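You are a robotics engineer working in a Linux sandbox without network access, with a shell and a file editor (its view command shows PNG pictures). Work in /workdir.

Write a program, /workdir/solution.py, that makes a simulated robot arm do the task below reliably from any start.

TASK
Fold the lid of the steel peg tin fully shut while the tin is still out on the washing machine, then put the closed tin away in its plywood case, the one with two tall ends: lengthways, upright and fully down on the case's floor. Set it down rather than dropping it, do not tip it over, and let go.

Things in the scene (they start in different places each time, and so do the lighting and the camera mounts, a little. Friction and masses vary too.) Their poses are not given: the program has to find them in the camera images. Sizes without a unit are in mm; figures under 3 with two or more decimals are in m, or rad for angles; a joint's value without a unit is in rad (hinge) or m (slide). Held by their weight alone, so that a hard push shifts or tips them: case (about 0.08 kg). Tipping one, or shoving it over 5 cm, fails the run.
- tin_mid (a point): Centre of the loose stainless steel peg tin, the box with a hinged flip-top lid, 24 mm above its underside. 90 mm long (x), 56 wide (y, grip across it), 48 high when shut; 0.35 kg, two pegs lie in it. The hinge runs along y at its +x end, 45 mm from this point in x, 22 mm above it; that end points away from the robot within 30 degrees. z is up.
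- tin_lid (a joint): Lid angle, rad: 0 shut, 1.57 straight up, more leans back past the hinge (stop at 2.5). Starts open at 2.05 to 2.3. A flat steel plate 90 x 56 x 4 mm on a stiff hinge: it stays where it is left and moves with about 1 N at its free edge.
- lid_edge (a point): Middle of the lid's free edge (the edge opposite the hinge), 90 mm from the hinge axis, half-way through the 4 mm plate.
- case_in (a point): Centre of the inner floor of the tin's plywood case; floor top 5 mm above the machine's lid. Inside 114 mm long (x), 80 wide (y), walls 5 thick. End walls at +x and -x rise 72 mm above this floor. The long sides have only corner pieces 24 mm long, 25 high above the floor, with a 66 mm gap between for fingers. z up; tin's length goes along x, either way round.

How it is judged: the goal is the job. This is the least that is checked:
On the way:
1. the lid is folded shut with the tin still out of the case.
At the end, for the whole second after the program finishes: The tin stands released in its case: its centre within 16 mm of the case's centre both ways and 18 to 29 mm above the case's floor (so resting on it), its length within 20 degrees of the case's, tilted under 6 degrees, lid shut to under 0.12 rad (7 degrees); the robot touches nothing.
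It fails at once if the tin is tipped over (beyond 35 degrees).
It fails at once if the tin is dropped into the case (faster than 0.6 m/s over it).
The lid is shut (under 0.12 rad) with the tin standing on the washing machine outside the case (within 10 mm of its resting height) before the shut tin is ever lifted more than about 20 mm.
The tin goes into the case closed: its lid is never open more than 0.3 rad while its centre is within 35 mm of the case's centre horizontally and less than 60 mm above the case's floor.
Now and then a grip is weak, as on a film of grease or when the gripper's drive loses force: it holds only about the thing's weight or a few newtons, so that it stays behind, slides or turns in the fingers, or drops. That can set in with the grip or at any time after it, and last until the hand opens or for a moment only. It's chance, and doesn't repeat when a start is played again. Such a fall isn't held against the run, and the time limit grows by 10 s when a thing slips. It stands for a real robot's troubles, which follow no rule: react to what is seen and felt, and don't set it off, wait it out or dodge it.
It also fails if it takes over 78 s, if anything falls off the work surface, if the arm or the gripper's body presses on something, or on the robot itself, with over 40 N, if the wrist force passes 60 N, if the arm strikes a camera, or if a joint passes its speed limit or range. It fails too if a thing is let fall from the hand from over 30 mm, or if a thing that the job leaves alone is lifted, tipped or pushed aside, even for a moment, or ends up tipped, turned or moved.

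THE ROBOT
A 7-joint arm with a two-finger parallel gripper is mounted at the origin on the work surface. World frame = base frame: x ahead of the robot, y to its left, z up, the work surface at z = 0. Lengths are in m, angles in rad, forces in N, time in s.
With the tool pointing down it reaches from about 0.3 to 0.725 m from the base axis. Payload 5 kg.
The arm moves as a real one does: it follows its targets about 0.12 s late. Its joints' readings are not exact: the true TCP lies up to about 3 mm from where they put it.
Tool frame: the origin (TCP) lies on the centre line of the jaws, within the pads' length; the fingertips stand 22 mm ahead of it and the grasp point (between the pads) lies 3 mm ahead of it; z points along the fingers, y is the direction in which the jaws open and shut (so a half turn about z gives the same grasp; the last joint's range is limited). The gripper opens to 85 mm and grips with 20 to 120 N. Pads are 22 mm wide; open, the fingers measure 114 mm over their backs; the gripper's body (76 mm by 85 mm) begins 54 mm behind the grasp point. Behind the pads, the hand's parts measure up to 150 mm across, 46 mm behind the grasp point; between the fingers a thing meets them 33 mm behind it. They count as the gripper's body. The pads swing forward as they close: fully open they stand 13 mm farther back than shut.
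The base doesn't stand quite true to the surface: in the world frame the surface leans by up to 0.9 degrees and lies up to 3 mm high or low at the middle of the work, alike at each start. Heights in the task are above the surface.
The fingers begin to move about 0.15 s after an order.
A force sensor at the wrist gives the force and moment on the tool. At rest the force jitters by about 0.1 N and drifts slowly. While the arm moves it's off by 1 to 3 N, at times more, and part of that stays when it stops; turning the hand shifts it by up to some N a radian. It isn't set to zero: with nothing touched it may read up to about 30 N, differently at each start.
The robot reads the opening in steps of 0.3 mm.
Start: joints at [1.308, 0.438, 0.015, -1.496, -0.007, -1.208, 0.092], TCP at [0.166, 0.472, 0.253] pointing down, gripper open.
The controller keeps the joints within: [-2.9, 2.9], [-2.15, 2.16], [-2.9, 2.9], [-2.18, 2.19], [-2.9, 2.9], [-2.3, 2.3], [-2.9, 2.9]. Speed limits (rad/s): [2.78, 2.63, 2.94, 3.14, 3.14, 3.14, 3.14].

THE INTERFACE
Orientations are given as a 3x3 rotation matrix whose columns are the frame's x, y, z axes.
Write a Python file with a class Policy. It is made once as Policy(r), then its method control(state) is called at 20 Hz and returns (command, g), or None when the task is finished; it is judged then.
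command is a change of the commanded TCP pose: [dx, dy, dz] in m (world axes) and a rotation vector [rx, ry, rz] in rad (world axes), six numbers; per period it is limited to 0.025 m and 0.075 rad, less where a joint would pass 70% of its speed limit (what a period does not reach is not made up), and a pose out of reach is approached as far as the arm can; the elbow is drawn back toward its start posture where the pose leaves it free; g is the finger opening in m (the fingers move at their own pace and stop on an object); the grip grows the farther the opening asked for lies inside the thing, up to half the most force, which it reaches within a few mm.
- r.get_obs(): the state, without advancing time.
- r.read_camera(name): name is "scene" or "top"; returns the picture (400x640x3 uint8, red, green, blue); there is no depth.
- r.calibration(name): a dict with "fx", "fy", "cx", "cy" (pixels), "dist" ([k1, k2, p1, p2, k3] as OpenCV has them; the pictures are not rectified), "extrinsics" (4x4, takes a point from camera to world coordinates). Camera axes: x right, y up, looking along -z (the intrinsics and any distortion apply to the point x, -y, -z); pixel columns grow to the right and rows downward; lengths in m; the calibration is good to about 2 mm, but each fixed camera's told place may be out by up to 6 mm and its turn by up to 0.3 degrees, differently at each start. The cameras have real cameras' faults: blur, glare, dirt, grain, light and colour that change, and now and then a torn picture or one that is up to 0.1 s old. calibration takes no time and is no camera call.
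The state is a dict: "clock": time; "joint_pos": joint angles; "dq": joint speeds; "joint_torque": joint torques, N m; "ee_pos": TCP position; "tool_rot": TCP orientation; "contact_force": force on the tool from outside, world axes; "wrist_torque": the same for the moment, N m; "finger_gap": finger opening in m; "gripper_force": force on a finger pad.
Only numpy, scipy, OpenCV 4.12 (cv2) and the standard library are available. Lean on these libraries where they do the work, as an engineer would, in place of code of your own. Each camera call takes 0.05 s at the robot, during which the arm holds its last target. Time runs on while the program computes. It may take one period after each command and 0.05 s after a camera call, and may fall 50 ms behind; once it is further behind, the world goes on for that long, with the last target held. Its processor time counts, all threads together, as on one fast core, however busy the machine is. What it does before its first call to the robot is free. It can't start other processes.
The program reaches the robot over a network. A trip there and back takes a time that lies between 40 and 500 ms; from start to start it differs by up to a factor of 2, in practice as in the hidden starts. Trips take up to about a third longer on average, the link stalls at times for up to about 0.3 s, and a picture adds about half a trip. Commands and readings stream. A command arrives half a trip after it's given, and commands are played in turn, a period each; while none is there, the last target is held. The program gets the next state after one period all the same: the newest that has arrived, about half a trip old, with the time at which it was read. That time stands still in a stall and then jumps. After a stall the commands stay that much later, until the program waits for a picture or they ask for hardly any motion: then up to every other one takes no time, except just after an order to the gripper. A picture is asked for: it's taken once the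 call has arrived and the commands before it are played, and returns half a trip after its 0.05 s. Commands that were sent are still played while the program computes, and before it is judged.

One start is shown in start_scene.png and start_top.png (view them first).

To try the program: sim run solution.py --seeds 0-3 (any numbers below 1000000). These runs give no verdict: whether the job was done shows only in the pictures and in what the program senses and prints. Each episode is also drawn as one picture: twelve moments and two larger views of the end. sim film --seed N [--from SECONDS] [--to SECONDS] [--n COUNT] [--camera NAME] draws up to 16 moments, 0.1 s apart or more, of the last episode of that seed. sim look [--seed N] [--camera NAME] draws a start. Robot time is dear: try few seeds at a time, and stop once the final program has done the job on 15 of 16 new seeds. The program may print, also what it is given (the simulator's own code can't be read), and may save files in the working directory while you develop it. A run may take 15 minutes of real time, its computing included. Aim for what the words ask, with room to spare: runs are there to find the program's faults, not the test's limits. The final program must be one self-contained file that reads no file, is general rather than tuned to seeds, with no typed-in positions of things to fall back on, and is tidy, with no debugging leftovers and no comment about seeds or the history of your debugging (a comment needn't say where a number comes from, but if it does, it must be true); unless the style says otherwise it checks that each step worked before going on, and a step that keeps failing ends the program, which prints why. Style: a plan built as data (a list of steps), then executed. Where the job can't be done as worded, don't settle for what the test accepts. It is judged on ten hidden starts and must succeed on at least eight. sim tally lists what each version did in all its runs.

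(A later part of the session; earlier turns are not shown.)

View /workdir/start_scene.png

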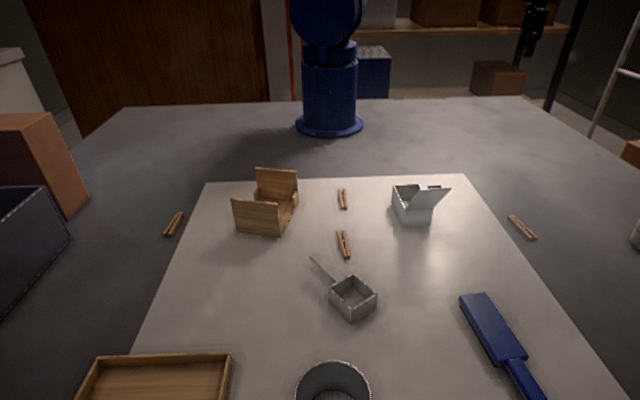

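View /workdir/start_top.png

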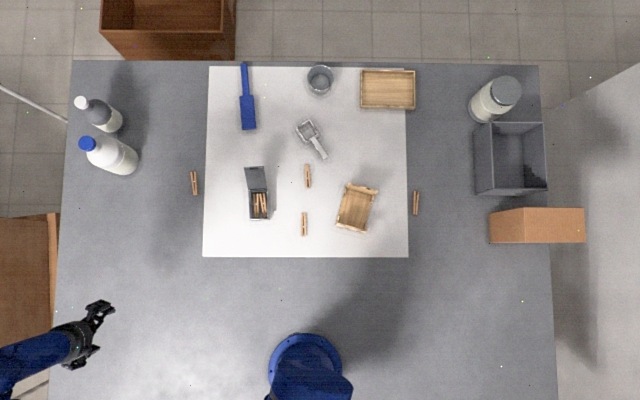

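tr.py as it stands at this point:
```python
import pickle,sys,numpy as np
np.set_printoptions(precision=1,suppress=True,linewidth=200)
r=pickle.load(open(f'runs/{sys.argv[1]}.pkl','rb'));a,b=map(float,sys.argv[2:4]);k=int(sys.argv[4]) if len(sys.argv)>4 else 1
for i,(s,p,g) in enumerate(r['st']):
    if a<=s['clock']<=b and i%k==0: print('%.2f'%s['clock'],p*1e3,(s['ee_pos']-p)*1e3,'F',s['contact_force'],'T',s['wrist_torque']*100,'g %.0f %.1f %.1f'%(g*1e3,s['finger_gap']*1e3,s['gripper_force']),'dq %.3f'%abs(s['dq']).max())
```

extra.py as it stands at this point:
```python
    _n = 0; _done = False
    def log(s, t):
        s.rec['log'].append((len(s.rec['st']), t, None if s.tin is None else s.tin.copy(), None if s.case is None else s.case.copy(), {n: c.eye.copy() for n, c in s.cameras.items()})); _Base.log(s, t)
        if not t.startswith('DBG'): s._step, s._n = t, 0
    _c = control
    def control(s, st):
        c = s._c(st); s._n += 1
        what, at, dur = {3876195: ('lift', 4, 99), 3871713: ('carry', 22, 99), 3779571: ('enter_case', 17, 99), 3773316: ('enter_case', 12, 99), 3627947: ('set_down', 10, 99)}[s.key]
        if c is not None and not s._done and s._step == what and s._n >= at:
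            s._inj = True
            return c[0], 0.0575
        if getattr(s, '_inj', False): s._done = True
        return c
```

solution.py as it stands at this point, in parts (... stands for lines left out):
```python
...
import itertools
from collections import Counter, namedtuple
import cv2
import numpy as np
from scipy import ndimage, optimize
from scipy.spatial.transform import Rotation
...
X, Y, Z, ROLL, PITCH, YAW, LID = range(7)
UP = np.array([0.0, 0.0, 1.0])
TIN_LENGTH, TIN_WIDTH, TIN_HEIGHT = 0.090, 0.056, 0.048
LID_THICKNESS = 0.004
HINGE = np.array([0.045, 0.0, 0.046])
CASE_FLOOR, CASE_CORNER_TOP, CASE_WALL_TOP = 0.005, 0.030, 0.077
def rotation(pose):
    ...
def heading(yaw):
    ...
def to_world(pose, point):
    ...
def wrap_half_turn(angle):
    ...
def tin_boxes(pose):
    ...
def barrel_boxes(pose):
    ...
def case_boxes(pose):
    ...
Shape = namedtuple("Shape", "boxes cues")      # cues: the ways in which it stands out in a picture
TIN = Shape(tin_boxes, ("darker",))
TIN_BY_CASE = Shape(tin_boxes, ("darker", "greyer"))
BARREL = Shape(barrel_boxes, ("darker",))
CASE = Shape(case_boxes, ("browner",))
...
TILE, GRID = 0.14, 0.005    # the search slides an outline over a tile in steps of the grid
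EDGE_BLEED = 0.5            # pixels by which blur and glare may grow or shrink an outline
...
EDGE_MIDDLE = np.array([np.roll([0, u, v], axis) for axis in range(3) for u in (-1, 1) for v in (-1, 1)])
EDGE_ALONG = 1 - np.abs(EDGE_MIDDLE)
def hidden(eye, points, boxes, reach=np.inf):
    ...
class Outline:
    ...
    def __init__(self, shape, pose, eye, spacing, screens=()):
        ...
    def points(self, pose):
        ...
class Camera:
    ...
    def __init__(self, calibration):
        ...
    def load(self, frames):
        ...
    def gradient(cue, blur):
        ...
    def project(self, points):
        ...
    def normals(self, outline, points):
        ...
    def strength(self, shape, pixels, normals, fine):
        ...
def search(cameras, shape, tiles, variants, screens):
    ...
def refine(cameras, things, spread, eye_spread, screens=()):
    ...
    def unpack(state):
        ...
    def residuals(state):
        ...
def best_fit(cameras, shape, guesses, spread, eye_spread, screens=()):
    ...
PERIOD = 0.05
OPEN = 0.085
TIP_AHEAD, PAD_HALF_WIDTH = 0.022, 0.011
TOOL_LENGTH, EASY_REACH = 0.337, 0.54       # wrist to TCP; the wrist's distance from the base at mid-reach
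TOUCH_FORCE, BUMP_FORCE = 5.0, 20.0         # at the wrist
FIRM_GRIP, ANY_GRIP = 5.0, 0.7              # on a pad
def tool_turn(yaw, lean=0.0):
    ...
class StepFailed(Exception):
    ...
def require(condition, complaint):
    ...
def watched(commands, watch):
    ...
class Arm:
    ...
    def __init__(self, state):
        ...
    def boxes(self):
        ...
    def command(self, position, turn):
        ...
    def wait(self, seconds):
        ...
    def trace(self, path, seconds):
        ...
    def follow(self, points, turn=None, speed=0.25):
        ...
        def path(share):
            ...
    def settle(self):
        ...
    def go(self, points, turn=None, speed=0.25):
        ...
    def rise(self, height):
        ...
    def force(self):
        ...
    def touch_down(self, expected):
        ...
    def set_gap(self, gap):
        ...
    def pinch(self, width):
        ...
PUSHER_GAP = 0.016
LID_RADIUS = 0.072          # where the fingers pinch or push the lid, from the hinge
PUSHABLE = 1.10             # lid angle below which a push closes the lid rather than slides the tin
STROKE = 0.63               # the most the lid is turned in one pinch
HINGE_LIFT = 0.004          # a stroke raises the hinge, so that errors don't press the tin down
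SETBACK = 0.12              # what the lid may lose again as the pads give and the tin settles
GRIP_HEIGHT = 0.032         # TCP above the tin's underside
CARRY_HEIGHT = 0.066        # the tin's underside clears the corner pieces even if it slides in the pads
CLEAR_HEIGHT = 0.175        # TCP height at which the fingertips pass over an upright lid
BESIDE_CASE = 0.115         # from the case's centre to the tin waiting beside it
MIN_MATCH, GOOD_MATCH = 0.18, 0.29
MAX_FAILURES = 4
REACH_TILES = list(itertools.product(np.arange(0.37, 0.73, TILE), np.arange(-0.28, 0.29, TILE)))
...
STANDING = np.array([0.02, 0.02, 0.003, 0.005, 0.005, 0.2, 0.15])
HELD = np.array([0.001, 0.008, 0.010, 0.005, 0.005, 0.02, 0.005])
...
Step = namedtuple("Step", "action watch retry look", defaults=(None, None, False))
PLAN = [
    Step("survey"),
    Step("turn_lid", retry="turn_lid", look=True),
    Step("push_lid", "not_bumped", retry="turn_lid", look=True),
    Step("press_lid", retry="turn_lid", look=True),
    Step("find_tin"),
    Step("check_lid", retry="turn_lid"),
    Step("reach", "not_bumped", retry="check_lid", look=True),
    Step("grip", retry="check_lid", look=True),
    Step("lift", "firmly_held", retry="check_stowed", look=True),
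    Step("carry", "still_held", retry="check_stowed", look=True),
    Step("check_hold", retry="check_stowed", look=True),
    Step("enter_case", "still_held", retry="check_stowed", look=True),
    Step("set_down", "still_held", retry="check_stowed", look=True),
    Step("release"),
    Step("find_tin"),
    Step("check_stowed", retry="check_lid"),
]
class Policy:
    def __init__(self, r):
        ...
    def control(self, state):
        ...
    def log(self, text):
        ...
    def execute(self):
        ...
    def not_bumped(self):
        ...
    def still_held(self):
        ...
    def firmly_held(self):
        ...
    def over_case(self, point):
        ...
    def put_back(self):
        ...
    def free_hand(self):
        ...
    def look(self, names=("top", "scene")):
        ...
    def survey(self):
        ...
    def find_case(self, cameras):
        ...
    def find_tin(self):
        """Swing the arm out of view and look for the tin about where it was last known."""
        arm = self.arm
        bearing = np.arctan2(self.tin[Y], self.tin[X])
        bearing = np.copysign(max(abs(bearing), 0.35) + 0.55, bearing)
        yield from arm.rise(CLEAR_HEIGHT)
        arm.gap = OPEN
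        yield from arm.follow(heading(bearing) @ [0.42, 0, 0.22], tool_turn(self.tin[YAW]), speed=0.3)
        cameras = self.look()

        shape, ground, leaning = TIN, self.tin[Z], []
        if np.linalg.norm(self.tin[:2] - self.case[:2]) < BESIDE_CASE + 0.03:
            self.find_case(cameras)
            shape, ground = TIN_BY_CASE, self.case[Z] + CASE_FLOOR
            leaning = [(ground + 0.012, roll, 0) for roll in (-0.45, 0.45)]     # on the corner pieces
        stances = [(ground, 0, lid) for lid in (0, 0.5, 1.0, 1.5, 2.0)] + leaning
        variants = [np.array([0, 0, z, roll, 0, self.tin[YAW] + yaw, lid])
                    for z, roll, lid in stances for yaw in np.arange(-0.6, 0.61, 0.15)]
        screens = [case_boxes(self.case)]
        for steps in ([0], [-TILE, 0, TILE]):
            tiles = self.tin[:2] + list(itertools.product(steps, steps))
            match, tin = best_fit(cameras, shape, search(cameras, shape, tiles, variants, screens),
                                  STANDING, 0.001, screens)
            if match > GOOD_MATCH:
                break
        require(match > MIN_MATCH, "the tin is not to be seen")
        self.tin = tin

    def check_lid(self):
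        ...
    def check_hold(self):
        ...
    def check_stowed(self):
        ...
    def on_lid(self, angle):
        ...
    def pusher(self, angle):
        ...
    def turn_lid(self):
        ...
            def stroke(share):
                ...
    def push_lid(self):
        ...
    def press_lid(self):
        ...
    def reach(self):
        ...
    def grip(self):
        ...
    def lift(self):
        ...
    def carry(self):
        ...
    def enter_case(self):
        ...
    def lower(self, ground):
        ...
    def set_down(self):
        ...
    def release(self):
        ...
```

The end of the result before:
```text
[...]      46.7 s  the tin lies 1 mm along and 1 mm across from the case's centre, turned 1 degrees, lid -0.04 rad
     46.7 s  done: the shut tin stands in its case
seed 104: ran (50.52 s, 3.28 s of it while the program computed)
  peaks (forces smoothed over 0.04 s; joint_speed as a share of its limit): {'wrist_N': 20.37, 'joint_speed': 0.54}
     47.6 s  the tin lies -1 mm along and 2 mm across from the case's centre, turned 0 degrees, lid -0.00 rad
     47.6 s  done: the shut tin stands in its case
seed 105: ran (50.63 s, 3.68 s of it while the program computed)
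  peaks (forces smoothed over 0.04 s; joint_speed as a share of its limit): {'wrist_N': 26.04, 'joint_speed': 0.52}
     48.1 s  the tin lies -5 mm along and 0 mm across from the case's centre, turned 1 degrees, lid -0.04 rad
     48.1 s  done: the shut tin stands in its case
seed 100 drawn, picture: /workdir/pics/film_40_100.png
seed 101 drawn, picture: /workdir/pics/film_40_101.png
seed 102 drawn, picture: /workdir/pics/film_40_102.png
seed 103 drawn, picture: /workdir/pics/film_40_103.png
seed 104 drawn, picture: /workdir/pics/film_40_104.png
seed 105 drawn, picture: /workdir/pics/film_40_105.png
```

```bash
cd /workdir; sed -i "s/3773316: ('enter_case', 12, 99)/3773316: ('enter_case', 11, 99)/; s/3627947: ('set_down', 10, 99)/3627947: ('none', 10, 99)/" extra.py; cat >> extra.py <<'E'
    def check_hold(s):
        _Base.check_hold(s)
        if s.key == 3627947 and not s._done:
            s._done = True; raise StepFailed('forced')
E
cat solution.py dbg.py extra.py > dev.py; sim run dev.py --seeds 24,25 | grep -E "seed|peaks|key|lies|fail|done|giving|while putting|Error|Trace"
```

```text
seed 24: ran (79.27 s, 4.73 s of it while the program computed)
  peaks (forces smoothed over 0.04 s; joint_speed as a share of its limit): {'wrist_N': 18.3, 'joint_speed': 0.49}
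    key 3773316
     39.0 s  enter_case failed: the tin has left the fingers
     41.6 s  the tin lies -3 mm along and 17 mm across from the case's centre, turned -0 degrees, lid 0.09 rad
     41.6 s  check_stowed failed: the tin is not in the middle of the case
     48.4 s  grip failed: the fingers feel no firm grip
     58.2 s  grip failed: the fingers feel no firm grip
     67.8 s  grip failed: the fingers feel no firm grip
     77.4 s  grip failed: the fingers feel no firm grip
     77.9 s  giving up: grip keeps failing (the fingers feel no firm grip)
seed 25: ran (68.15 s, 3.88 s of it while the program computed)
  peaks (forces smoothed over 0.04 s; joint_speed as a share of its limit): {'wrist_N': 20.27, 'joint_speed': 0.36}
    key 3627947
     36.1 s  check_hold failed: forced
     46.9 s  the tin lies 96 mm along and 292 mm across from the case's centre, turned -26 degrees, lid -0.04 rad
     46.9 s  check_stowed failed: the tin is not in the middle of the case
     64.9 s  the tin lies -3 mm along and 1 mm across from the case's centre, turned -1 degrees, lid -0.01 rad
     64.9 s  done: the shut tin stands in its case
seed 24 drawn, picture: /workdir/pics/film_42_24.png
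seed 25 drawn, picture: /workdir/pics/film_42_25.png
```

```bash
cd /workdir; python3 tr.py 3773316 45.6 48.5 4; python3 - <<'E'
import pickle,numpy as np,cv2
np.set_printoptions(precision=3,suppress=True,linewidth=200)
r=pickle.load(open('/workdir/runs/3773316.pkl','rb'))
for n,t,tin,case,_ in r['log'][14:24]: print(round(r['st'][n-1][0]['clock'],1),t[:30],tin,case[[0,1,5]])
I=r['img'];print([(k,n) for k,n,_ in I][::3])
a=np.median([x[2] for x in I[15:18]],0).astype(np.uint8)[160:270,200:310,::-1];b=np.median([x[2] for x in I[18:21]],0).astype(np.uint8)[150:260,350:460,::-1]
cv2.imwrite('/workdir/pics/z.png',cv2.resize(np.hstack([a,b]),None,fx=6,fy=6,interpolation=cv2.INTER_CUBIC))
E
sim film --seed 24 --from 38.6 --to 49 --n 12
```

View /workdir/pics/z.png

```text
45.62 [480.2 173.5  43.4] [-0.2  0.2 17.6] F [ 0.7 -0.1  3. ] T [ 3.5  8.3 -1.1] g 85 84.9 0.0 dq 0.228
45.82 [480.2 173.5  39.6] [-0.3  0.   5. ] F [1.3 0.  2.1] T [ 3.6  7.3 -0.4] g 85 84.9 0.0 dq 0.119
46.02 [480.2 173.5  39.6] [-0.1  0.3  0.3] F [ 0.5 -0.1  2.9] T [ 4.6  7.5 -0.3] g 85 84.9 0.0 dq 0.011
46.22 [480.2 173.5  39.6] [0.1 0.2 0.2] F [ 0.6 -0.2  2.7] T [ 2.1  7.6 -1.8] g 64 84.9 0.0 dq 0.005
46.42 [480.2 173.5  39.6] [-0.1  0.2  0.1] F [0.6 0.1 2.8] T [ 4.4  7.4 -0.9] g 64 73.8 0.0 dq 0.025
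46.62 [480.2 173.5  39.6] [-0.2  0.2 -0.1] F [0.7 0.  2.9] T [4.5 7.3 0.6] g 63 64.1 0.0 dq 0.014
46.82 [480.2 173.5  39.6] [-0.2  0.2 -0.2] F [ 0.5 -0.3  2.9] T [ 3.7  5.9 -2. ] g 59 64.1 0.0 dq 0.021
47.02 [480.2 173.5  39.6] [-0.3  0.1 -0.3] F [ 0.7 -0.   2.8] T [ 5.1  6.4 -0.5] g 55 60.3 0.0 dq 0.002
47.22 [480.2 173.5  39.6] [-0.4  0.2 -0.4] F [ 0.5 -0.2  2.6] T [ 5.   7.  -0.1] g 55 56.3 0.0 dq 0.003
47.42 [480.2 173.5  39.6] [-0.4 -0.  -0.4] F [ 0.5 -0.1  2.8] T [ 3.5  6.6 -1.6] g 55 55.5 0.0 dq 0.003
47.62 [480.2 173.5  39.6] [-0.5  0.  -0.5] F [0.8 0.  2.7] T [ 4.3  8.6 -1.3] g 55 55.5 0.0 dq 0.010
47.82 [480.2 173.5  39.6] [0.1 0.1 0.7] F [ 0.8 -0.2  2.7] T [ 0.7  7.6 -1.7] g 55 55.5 0.1 dq 0.006
48.02 [480.2 173.5  39.6] [0.3 0.3 0.7] F [-0.6 -0.9  3. ] T [-7.9 22.6 -1.1] g 55 55.5 0.4 dq 0.027
48.22 [480.2 173.5  39.6] [0.4 0.4 0.6] F [ 0.2 -1.3  3.7] T [-16.6  14.2   2.7] g 55 55.5 0.6 dq 0.001
48.42 [480.2 173.5  39.6] [0.4 0.4 0.6] F [ 0.3 -0.9  3.1] T [-11.1  13.    0.7] g 55 55.5 0.5 dq 0.003
41.6 check_stowed [ 0.48   0.174  0.008  0.001  0.    -0.422  0.088] [ 0.476  0.157 -0.42 ]
41.6 the tin lies -3 mm along and 1 [ 0.48   0.174  0.008  0.001  0.    -0.422  0.088] [ 0.476  0.157 -0.42 ]
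41.6 check_stowed failed: the tin i [ 0.48   0.174  0.008  0.001  0.    -0.422  0.088] [ 0.476  0.157 -0.42 ]
43.3 check_lid [ 0.48   0.174  0.008  0.001  0.    -0.422  0.088] [ 0.476  0.157 -0.42 ]
43.3 reach [ 0.48   0.174  0.008  0.001  0.    -0.422  0.088] [ 0.476  0.157 -0.42 ]
46.1 grip [ 0.48   0.174  0.008  0.001  0.    -0.422  0.088] [ 0.476  0.157 -0.42 ]
48.4 grip failed: the fingers feel  [ 0.48   0.174  0.008  0.001  0.    -0.422  0.088] [ 0.476  0.157 -0.42 ]
48.9 find_tin [ 0.48   0.174  0.008  0.001  0.    -0.422  0.088] [ 0.476  0.157 -0.42 ]
51.2 check_lid [ 0.482  0.175  0.007  0.002  0.    -0.434  0.069] [ 0.476  0.158 -0.418]
51.2 reach [ 0.482  0.175  0.007  0.002  0.    -0.434  0.069] [ 0.476  0.158 -0.418]
[(1, 'top'), (1, 'scene'), (499, 'top'), (499, 'scene'), (642, 'scene'), (709, 'top'), (709, 'scene'), (869, 'top'), (869, 'scene'), (1028, 'top'), (1028, 'scene'), (1187, 'top'), (1187, 'scene')]
picture: /workdir/pics/part_6_24.png
```

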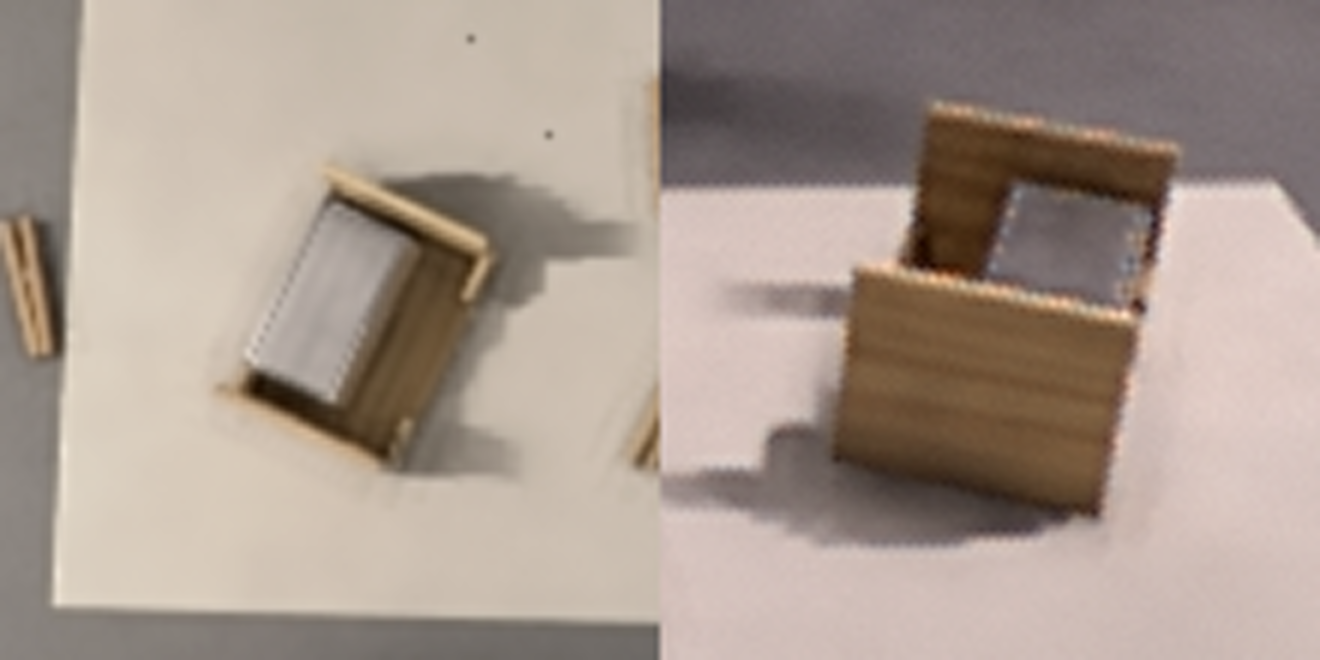

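```bash
cd /workdir; cat > side.py <<'E'
import pickle,glob
from solution import *
for f in sorted(glob.glob('runs/*.pkl')):
    r=pickle.load(open(f,'rb'));n,t,tin,case,eyes=r['log'][-1];I=r['img'][-6:]
    cams=[]
    for k,nm in enumerate(('top','scene')):
        c=Camera(r['cal'][nm]);c.eye=eyes[nm];c.load([x[2] for x in I[3*k:3*k+3]]);cams.append(c)
    sc=[case_boxes(case)];out=[]
    for z,roll in((0,0),(.028,np.pi/2)):
        V=[np.array([0,0,case[Z]+.005+z,roll,0,tin[YAW]+y,0]) for y in(-.15,0,.15)]
        m,p=best_fit(cams,TIN_BY_CASE,search(cams,TIN_BY_CASE,[tin[:2]],V,sc),STANDING,.001,sc);out.append(round(float(m),3))
    print(f,out)
E
python3 side.py
```

```text
runs/3599014.pkl [0.409, 0.352]
runs/3621853.pkl [0.379, 0.282]
runs/3627947.pkl [0.446, 0.325]
runs/3666799.pkl [0.029, 0.075]
runs/3728962.pkl [0.4, 0.322]
runs/3749025.pkl [0.393, 0.33]
runs/3773316.pkl [0.292, 0.414]
runs/3779571.pkl [0.411, 0.364]
runs/3871713.pkl [0.415, 0.317]
runs/3872531.pkl [0.456, 0.367]
runs/3876195.pkl [0.394, 0.297]
runs/3920315.pkl [0.443, 0.377]
```

```bash
cd /workdir; python3 - <<'E'
s=open('solution.py').read()
s=s.replace("shape, ground, leaning = TIN, self.tin[Z], []","shape, ground, upset = TIN, self.tin[Z], []")
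s=s.replace('''            leaning = [(ground + 0.012, roll, 0) for roll in (-0.45, 0.45)]     # on the corner pieces
''','''            # After a fall it may lean on the corner pieces or lie on its side.
            upset = [(ground + 0.012, -0.45, 0), (ground + 0.012, 0.45, 0), (ground + TIN_WIDTH / 2, np.pi / 2, 0)]
''').replace("+ leaning\n","+ upset\n")
s=s.replace('''"the tin is not to be seen")
''','''"the tin is not to be seen")
        require(abs(tin[ROLL]) < 0.6, "the tin has fallen on its side")
''')
open('solution.py','w').write(s)
E
cat > extra.py <<'E'
    _done = False
    def check_hold(s):
        _Base.check_hold(s)
        if not s._done:
            s._done = True; s.aim = s.aim + 0.021 * heading(s.tin[YAW])[:2, 1]
E
cat solution.py dbg.py extra.py > dev.py; sim run dev.py --seeds 24 | grep -E "seed|peaks|key|lies|fail|done|giving|while putting|Error|Trace"; sim film --seed 24 --from 41 --to 56 --n 12
```

```text
seed 24: ran (65.84 s, 4.09 s of it while the program computed)
  peaks (forces smoothed over 0.04 s; joint_speed as a share of its limit): {'wrist_N': 38.19, 'joint_speed': 0.49}
    key 3773316
     43.9 s  the tin lies -3 mm along and -18 mm across from the case's centre, turned -2 degrees, lid -0.04 rad
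     43.9 s  check_stowed failed: the tin is not in the middle of the case
     62.8 s  the tin lies 1 mm along and 0 mm across from the case's centre, turned 1 degrees, lid -0.04 rad
     62.8 s  done: the shut tin stands in its case
seed 24 drawn, picture: /workdir/pics/film_43_24.png
picture: /workdir/pics/part_7_24.png
```

View /workdir/pics/part_7_24.png

```bash
cd /workdir; sim run solution.py --seeds 200-207 | tee a.log | grep -E "seed.*:|peaks|key|lies|fail|done|giving|while putting|Error|Trace"
```

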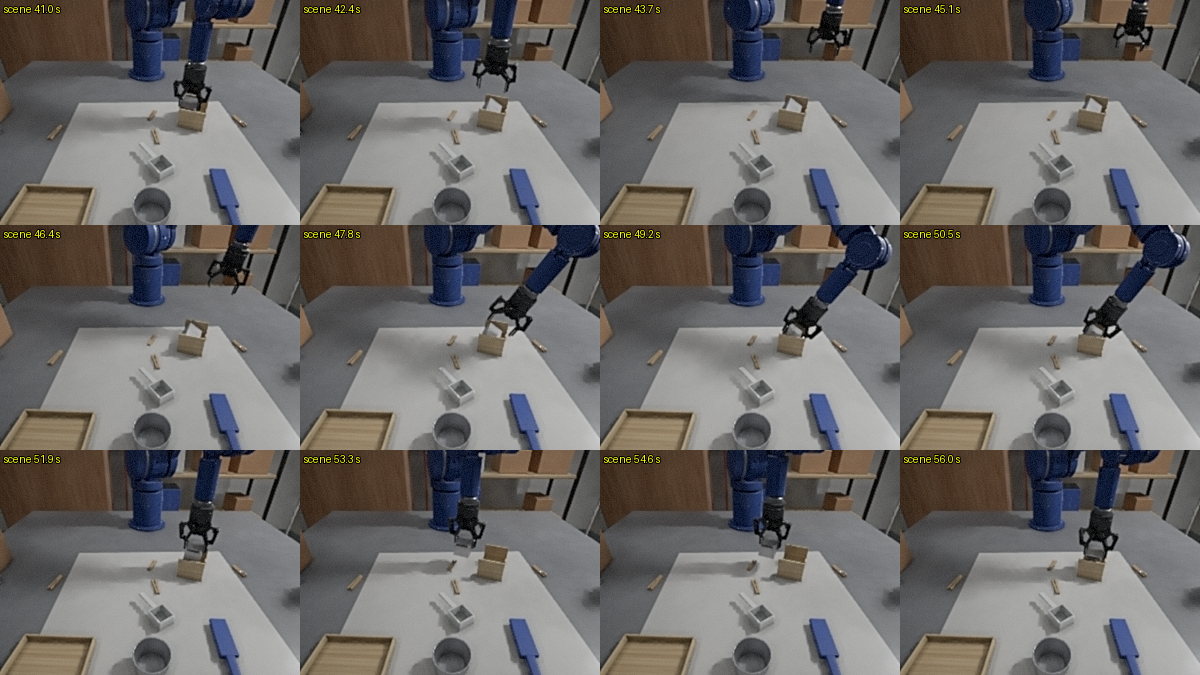

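```text
seed 200: ran (48.02 s, 3.38 s of it while the program computed)
  peaks (forces smoothed over 0.04 s; joint_speed as a share of its limit): {'wrist_N': 22.81, 'joint_speed': 0.44}
     45.4 s  the tin lies 2 mm along and 1 mm across from the case's centre, turned -1 degrees, lid 0.04 rad
     45.4 s  done: the shut tin stands in its case
seed 201: ran (71.17 s, 3.88 s of it while the program computed)
  peaks (forces smoothed over 0.04 s; joint_speed as a share of its limit): {'wrist_N': 29.17, 'joint_speed': 0.65}
     36.8 s  lift failed: the grip has gone weak
     36.8 s  while putting it back: the tin has left the fingers
     39.5 s  the tin lies 33 mm along and 329 mm across from the case's centre, turned 0 degrees, lid 0.03 rad
     39.5 s  check_stowed failed: the tin is not in the middle of the case
     45.7 s  lift failed: the tin has left the fingers
     48.4 s  the tin lies 32 mm along and 327 mm across from the case's centre, turned -1 degrees, lid 0.06 rad
     48.4 s  check_stowed failed: the tin is not in the middle of the case
     68.3 s  the tin lies -3 mm along and 1 mm across from the case's centre, turned 1 degrees, lid -0.04 rad
     68.3 s  done: the shut tin stands in its case
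seed 202: ran (48.11 s, 3.69 s of it while the program computed)
  peaks (forces smoothed over 0.04 s; joint_speed as a share of its limit): {'wrist_N': 16.86, 'joint_speed': 0.46}
     45.3 s  the tin lies 1 mm along and 1 mm across from the case's centre, turned -0 degrees, lid 0.02 rad
     45.3 s  done: the shut tin stands in its case
seed 203: ran (52.03 s, 3.26 s of it while the program computed)
  peaks (forces smoothed over 0.04 s; joint_speed as a share of its limit): {'wrist_N': 21.0, 'joint_speed': 0.5}
     48.8 s  the tin lies -1 mm along and 0 mm across from the case's centre, turned 0 degrees, lid 0.01 rad
     48.8 s  done: the shut tin stands in its case
seed 204: ran (51.28 s, 3.7 s of it while the program computed)
  peaks (forces smoothed over 0.04 s; joint_speed as a share of its limit): {'wrist_N': 23.91, 'joint_speed': 0.47}
     48.4 s  the tin lies -2 mm along and 2 mm across from the case's centre, turned -1 degrees, lid -0.04 rad
     48.4 s  done: the shut tin stands in its case
seed 205: ran (50.0 s, 3.48 s of it while the program computed)
  peaks (forces smoothed over 0.04 s; joint_speed as a share of its limit): {'wrist_N': 17.45, 'joint_speed': 0.53}
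     47.4 s  the tin lies 1 mm along and 2 mm across from the case's centre, turned -1 degrees, lid 0.00 rad
     47.4 s  done: the shut tin stands in its case
seed 206: ran (49.28 s, 3.7 s of it while the program computed)
  peaks (forces smoothed over 0.04 s; joint_speed as a share of its limit): {'wrist_N': 17.12, 'joint_speed': 0.54}
     46.6 s  the tin lies -1 mm along and 2 mm across from the case's centre, turned -1 degrees, lid -0.00 rad
     46.6 s  done: the shut tin stands in its case
seed 207: ran (50.42 s, 3.49 s of it while the program computed)
  peaks (forces smoothed over 0.04 s; joint_speed as a share of its limit): {'wrist_N': 29.0, 'joint_speed': 0.41}
     47.5 s  the tin lies -3 mm along and -2 mm across from the case's centre, turned 1 degrees, lid -0.01 rad
     47.5 s  done: the shut tin stands in its case
seed 200 drawn, picture: /workdir/pics/film_51_200.png
seed 201 drawn, picture: /workdir/pics/film_51_201.png
seed 202 drawn, picture: /workdir/pics/film_51_202.png
seed 203 drawn, picture: /workdir/pics/film_51_203.png
seed 204 drawn, picture: /workdir/pics/film_51_204.png
seed 205 drawn, picture: /workdir/pics/film_51_205.png
seed 206 drawn, picture: /workdir/pics/film_51_206.png
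seed 207 drawn, picture: /workdir/pics/film_51_207.png
```

View /workdir/pics/film_51_201.png

```bash
cd /workdir; sim run solution.py --seeds 208-215 | tee b.log | grep -E "seed.*:|peaks|key|lies|fail|done|giving|while putting|Error|Trace"; sim tally
```

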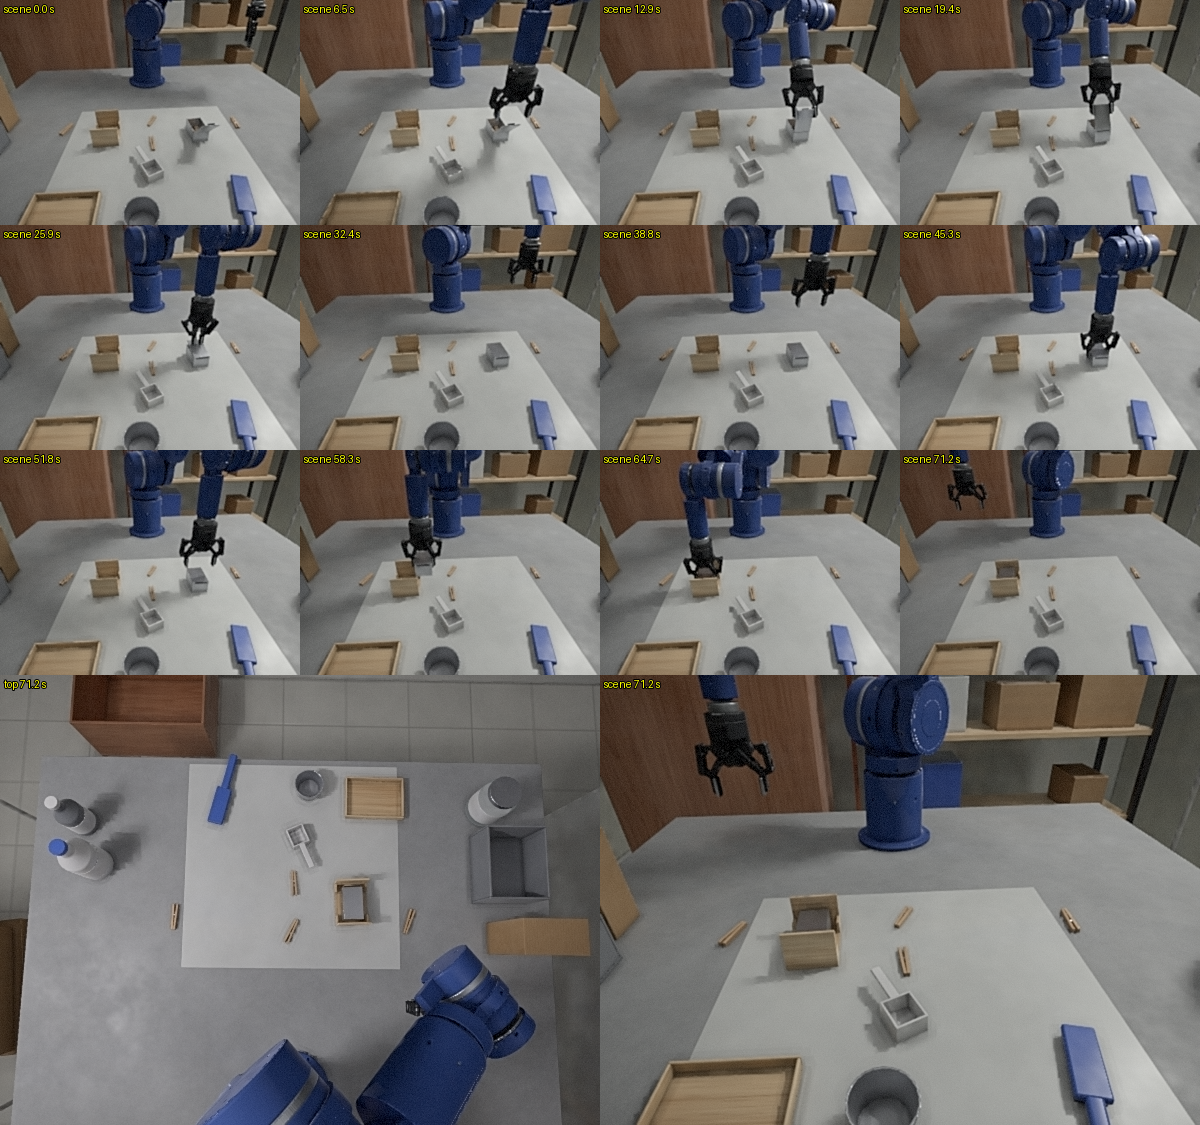

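```text
seed 208: ran (53.55 s, 4.77 s of it while the program computed)
  peaks (forces smoothed over 0.04 s; joint_speed as a share of its limit): {'wrist_N': 19.51, 'joint_speed': 0.58}
     46.0 s  find_tin failed: the tin has fallen on its side
     47.5 s  find_tin failed: the tin has fallen on its side
     49.1 s  find_tin failed: the tin has fallen on its side
     50.6 s  find_tin failed: the tin has fallen on its side
     52.2 s  giving up: find_tin keeps failing (the tin has fallen on its side)
seed 209: ran (49.48 s, 3.64 s of it while the program computed)
  peaks (forces smoothed over 0.04 s; joint_speed as a share of its limit): {'wrist_N': 21.19, 'joint_speed': 0.4}
     46.7 s  the tin lies -1 mm along and -4 mm across from the case's centre, turned 0 degrees, lid -0.01 rad
     46.7 s  done: the shut tin stands in its case
seed 210: ran (51.33 s, 3.61 s of it while the program computed)
  peaks (forces smoothed over 0.04 s; joint_speed as a share of its limit): {'wrist_N': 15.93, 'joint_speed': 0.35}
     48.1 s  the tin lies 2 mm along and -3 mm across from the case's centre, turned -1 degrees, lid -0.05 rad
     48.1 s  done: the shut tin stands in its case
seed 211: ran (47.58 s, 3.89 s of it while the program computed)
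  peaks (forces smoothed over 0.04 s; joint_speed as a share of its limit): {'wrist_N': 21.47, 'joint_speed': 0.43}
     44.8 s  the tin lies 0 mm along and 0 mm across from the case's centre, turned 0 degrees, lid -0.00 rad
     44.8 s  done: the shut tin stands in its case
seed 212: ran (50.92 s, 3.08 s of it while the program computed)
  peaks (forces smoothed over 0.04 s; joint_speed as a share of its limit): {'wrist_N': 19.35, 'joint_speed': 0.33}
     47.7 s  the tin lies 2 mm along and -3 mm across from the case's centre, turned 0 degrees, lid -0.05 rad
     47.7 s  done: the shut tin stands in its case
seed 213: ran (48.98 s, 3.67 s of it while the program computed)
  peaks (forces smoothed over 0.04 s; joint_speed as a share of its limit): {'wrist_N': 22.86, 'joint_speed': 0.39}
     45.9 s  the tin lies -2 mm along and 1 mm across from the case's centre, turned 1 degrees, lid -0.05 rad
     45.9 s  done: the shut tin stands in its case
seed 214: ran (49.98 s, 3.53 s of it while the program computed)
  peaks (forces smoothed over 0.04 s; joint_speed as a share of its limit): {'wrist_N': 22.7, 'joint_speed': 0.38}
     46.8 s  the tin lies -0 mm along and 1 mm across from the case's centre, turned -1 degrees, lid -0.02 rad
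     46.8 s  done: the shut tin stands in its case
seed 215: ran (46.93 s, 3.3 s of it while the program computed)
  peaks (forces smoothed over 0.04 s; joint_speed as a share of its limit): {'wrist_N': 27.42, 'joint_speed': 0.54}
     44.2 s  the tin lies -2 mm along and 1 mm across from the case's centre, turned 1 degrees, lid 0.00 rad
     44.2 s  done: the shut tin stands in its case
seed 208 drawn, picture: /workdir/pics/film_59_208.png
seed 209 drawn, picture: /workdir/pics/film_59_209.png
seed 210 drawn, picture: /workdir/pics/film_59_210.png
seed 211 drawn, picture: /workdir/pics/film_59_211.png
seed 212 drawn, picture: /workdir/pics/film_59_212.png
seed 213 drawn, picture: /workdir/pics/film_59_213.png
seed 214 drawn, picture: /workdir/pics/film_59_214.png
seed 215 drawn, picture: /workdir/pics/film_59_215.png
versions 1-2: 14 runs
version 3, dev.py: 1 runs, on seeds 2; peak wrist force 42 N, highest fall 0 mm, largest shift of a thing to be left alone 0 mm
version 4, dev.py: 2 runs, on seeds 0,11; peak wrist force 49 N, highest fall 4 mm, largest shift of a thing to be left alone 0 mm
version 5, dev.py: 1 runs, on seeds 11; peak wrist force 18 N, highest fall 0 mm, largest shift of a thing to be left alone 0 mm
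version 6, dev.py: 3 runs, on seeds 8,10,12; peak wrist force 22 N, highest fall 0 mm, largest shift of a thing to be left alone 0 mm
version 7, dev.py: 6 runs, on seeds 20-25; peak wrist force 22 N, highest fall 1 mm, largest shift of a thing to be left alone 0 mm
version 8, dev.py: 3 runs, on seeds 20-21,23; peak wrist force 45 N, highest fall 43 mm, largest shift of a thing to be left alone 8 mm
version 9, dev.py: 3 runs, on seeds 21,24-25; peak wrist force 56 N, highest fall 32 mm, largest shift of a thing to be left alone 9 mm
version 10, dev.py: 1 runs, on seeds 24; peak wrist force 18 N, highest fall 20 mm, largest shift of a thing to be left alone 0 mm
version 11, solution.py: 6 runs, on seeds 100-105; peak wrist force 26 N, highest fall 0 mm, largest shift of a thing to be left alone 0 mm
version 12, dev.py: 2 runs, on seeds 24-25; peak wrist force 20 N, highest fall 20 mm, largest shift of a thing to be left alone 0 mm
version 13, dev.py: 1 runs, on seeds 24; peak wrist force 38 N, highest fall 0 mm, largest shift of a thing to be left alone 0 mm
version 14, solution.py as it stands: 16 runs, on seeds 200-215; peak wrist force 29 N, highest fall 1 mm, largest shift of a thing to be left alone 0 mm
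```

View /workdir/pics/film_59_208.png

```bash
cd /workdir; python3 - <<'E'
import cv2,numpy as np
T=[]
for s in range(200,216):
    im=cv2.imread(f'pics/film_{51 if s<208 else 59}_{s}.png')
    a=im[675+160:675+290,180:430];b=im[675+170:675+300,600+150:600+490]
    t=cv2.resize(np.hstack([a,b]),None,fx=1.6,fy=1.6,interpolation=cv2.INTER_CUBIC);cv2.putText(t,str(s),(5,20),0,.7,(0,0,255),2);T.append(t)
cv2.imwrite('pics/ends.png',np.hstack([np.vstack(T[:8]),np.vstack(T[8:])]))
E
```

View /workdir/pics/ends.png

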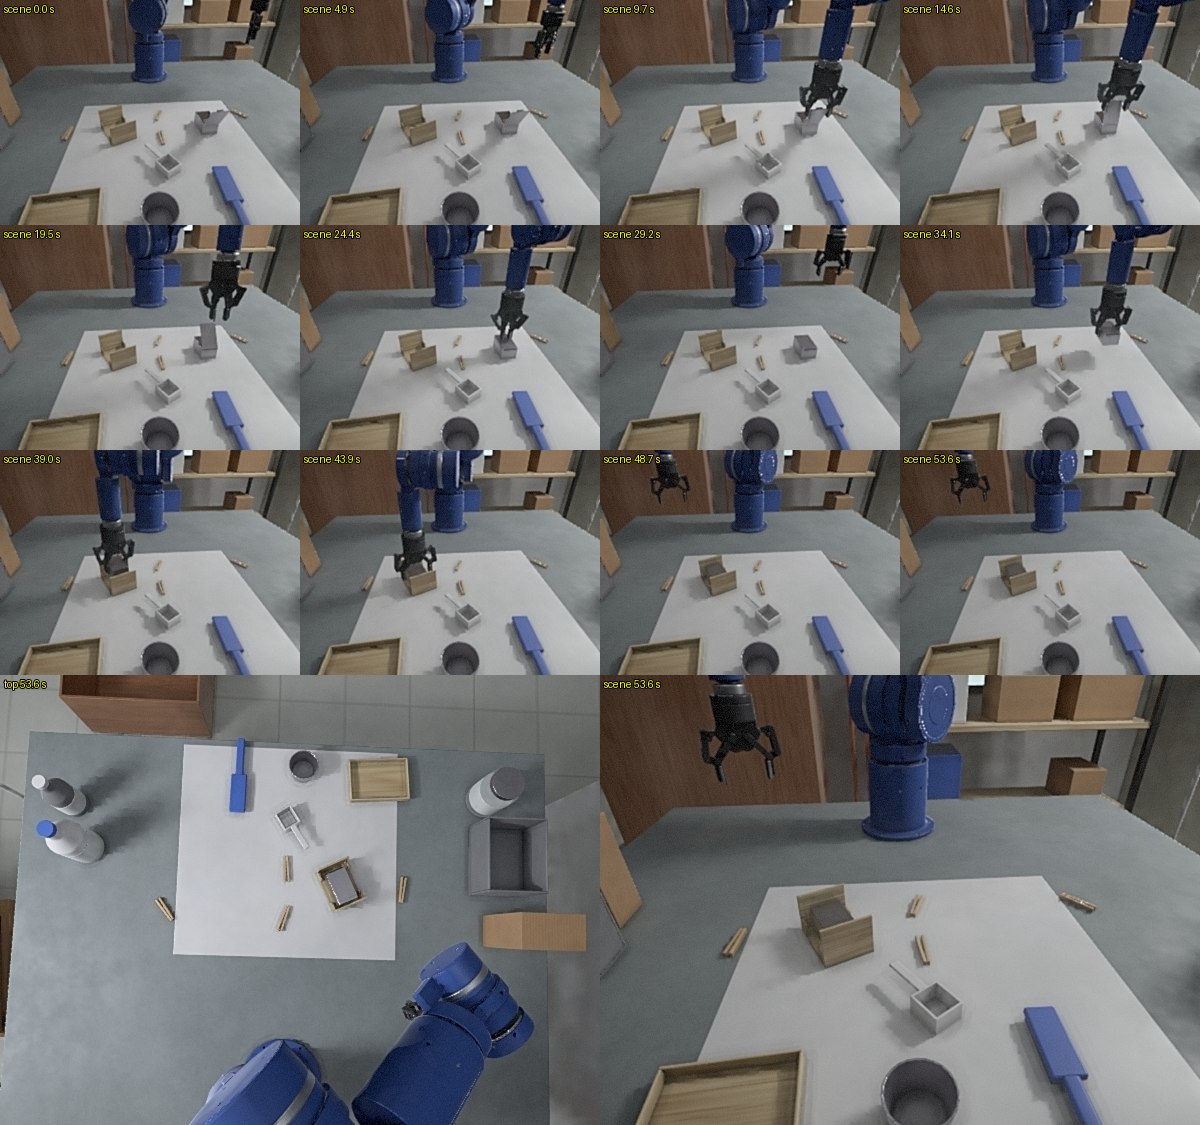

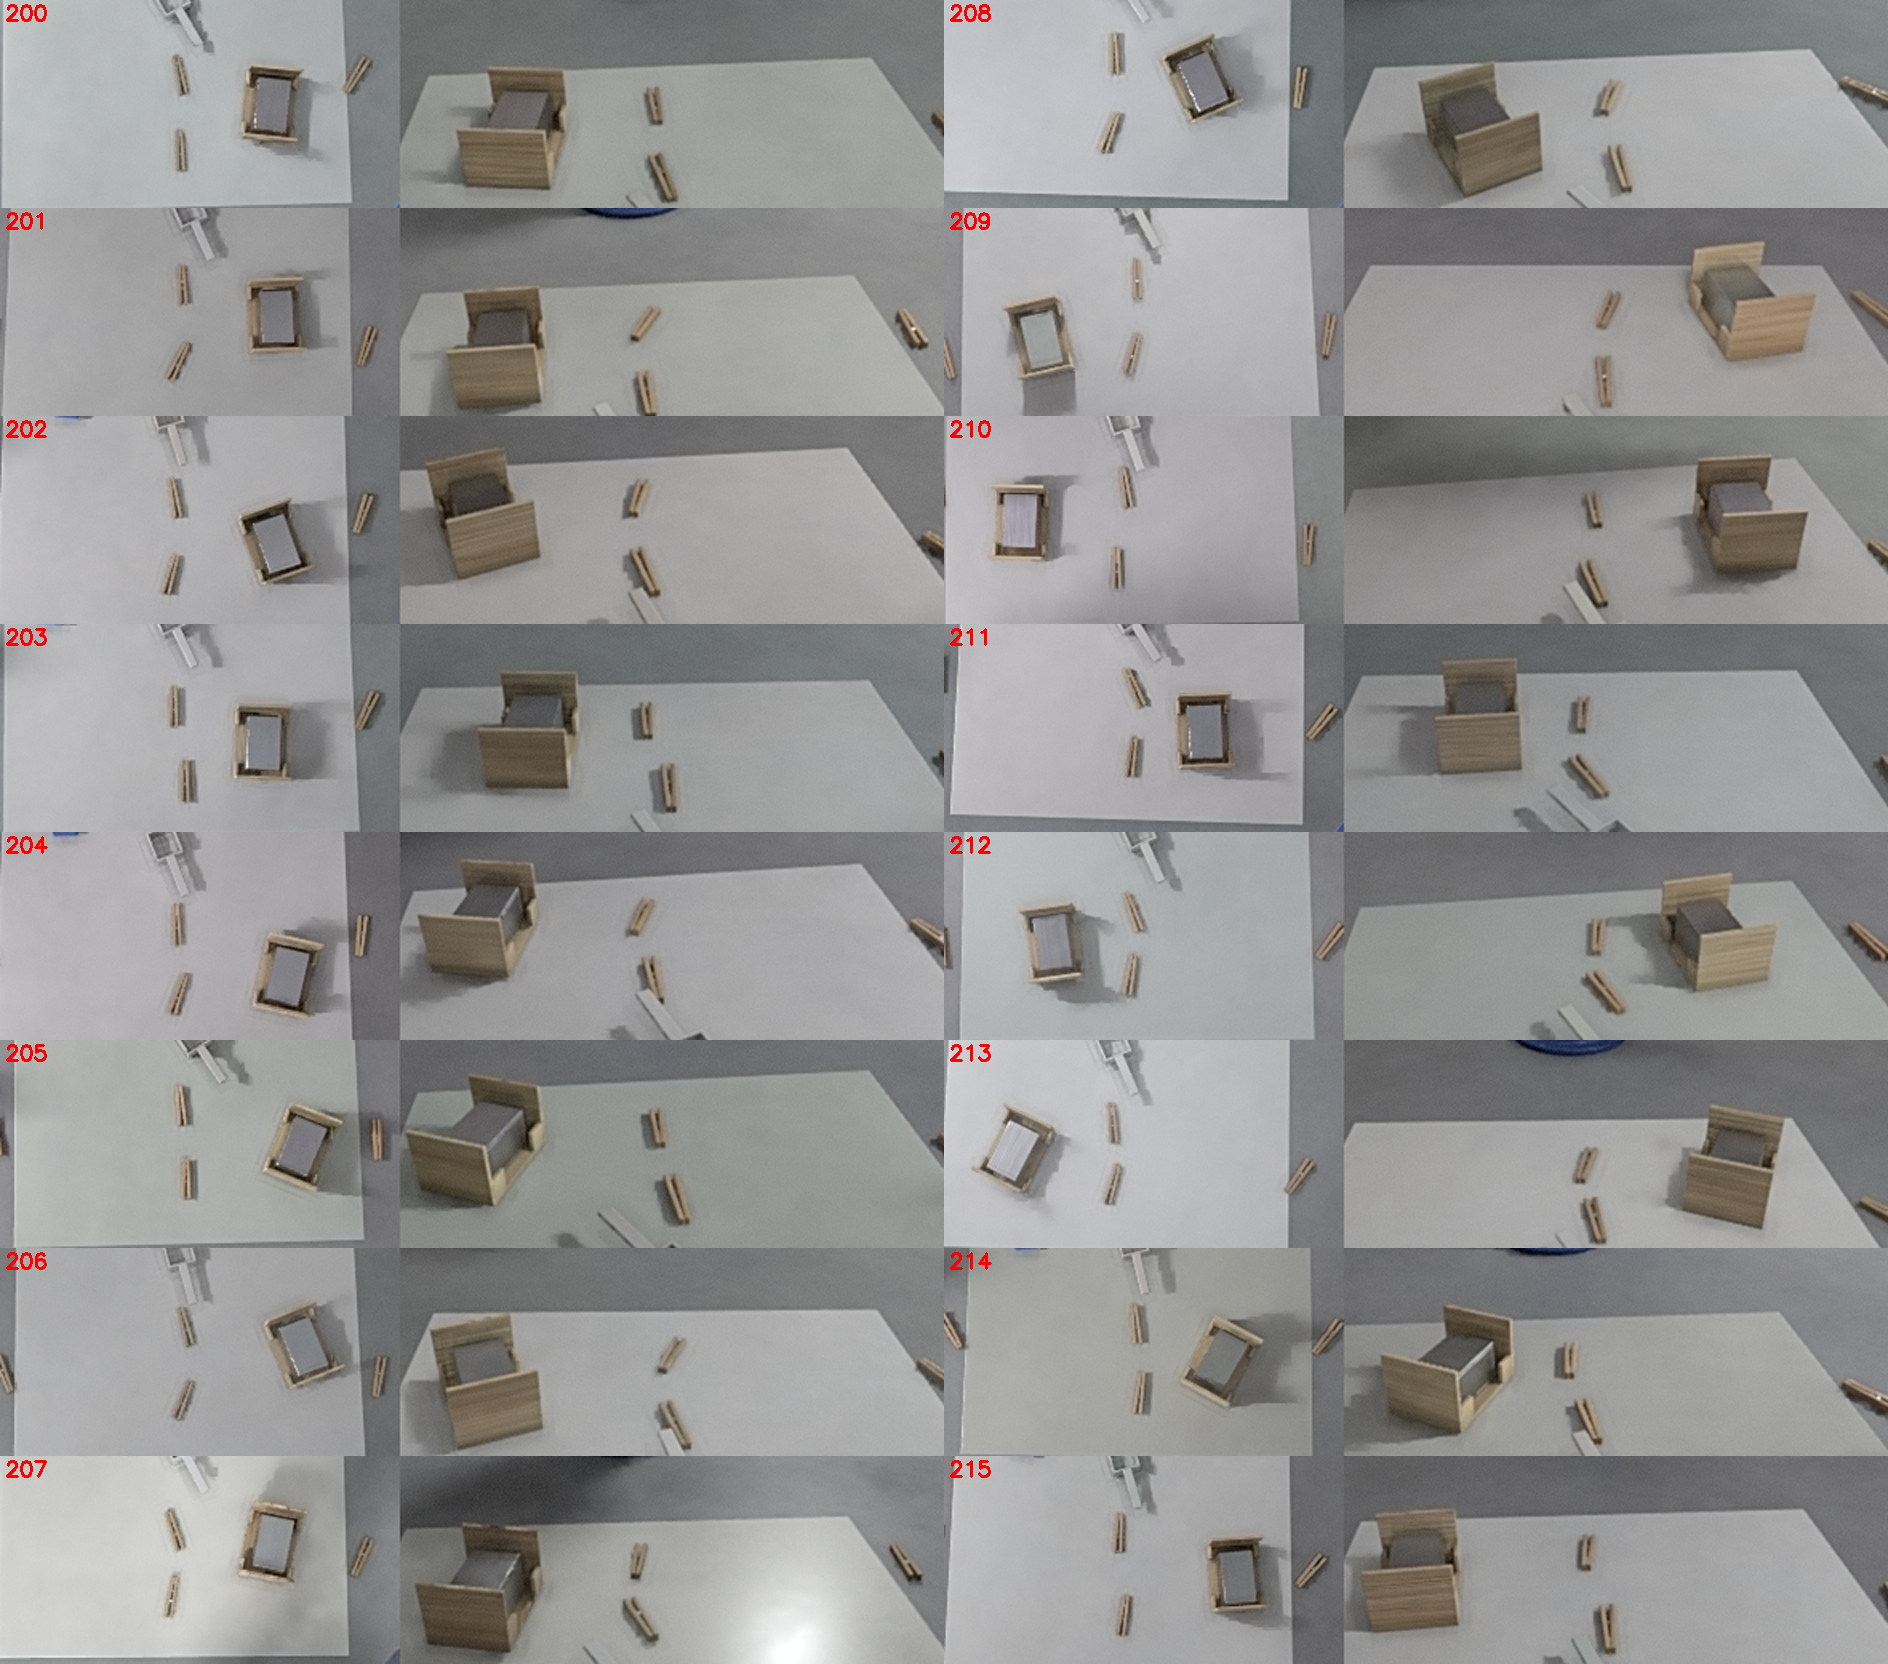

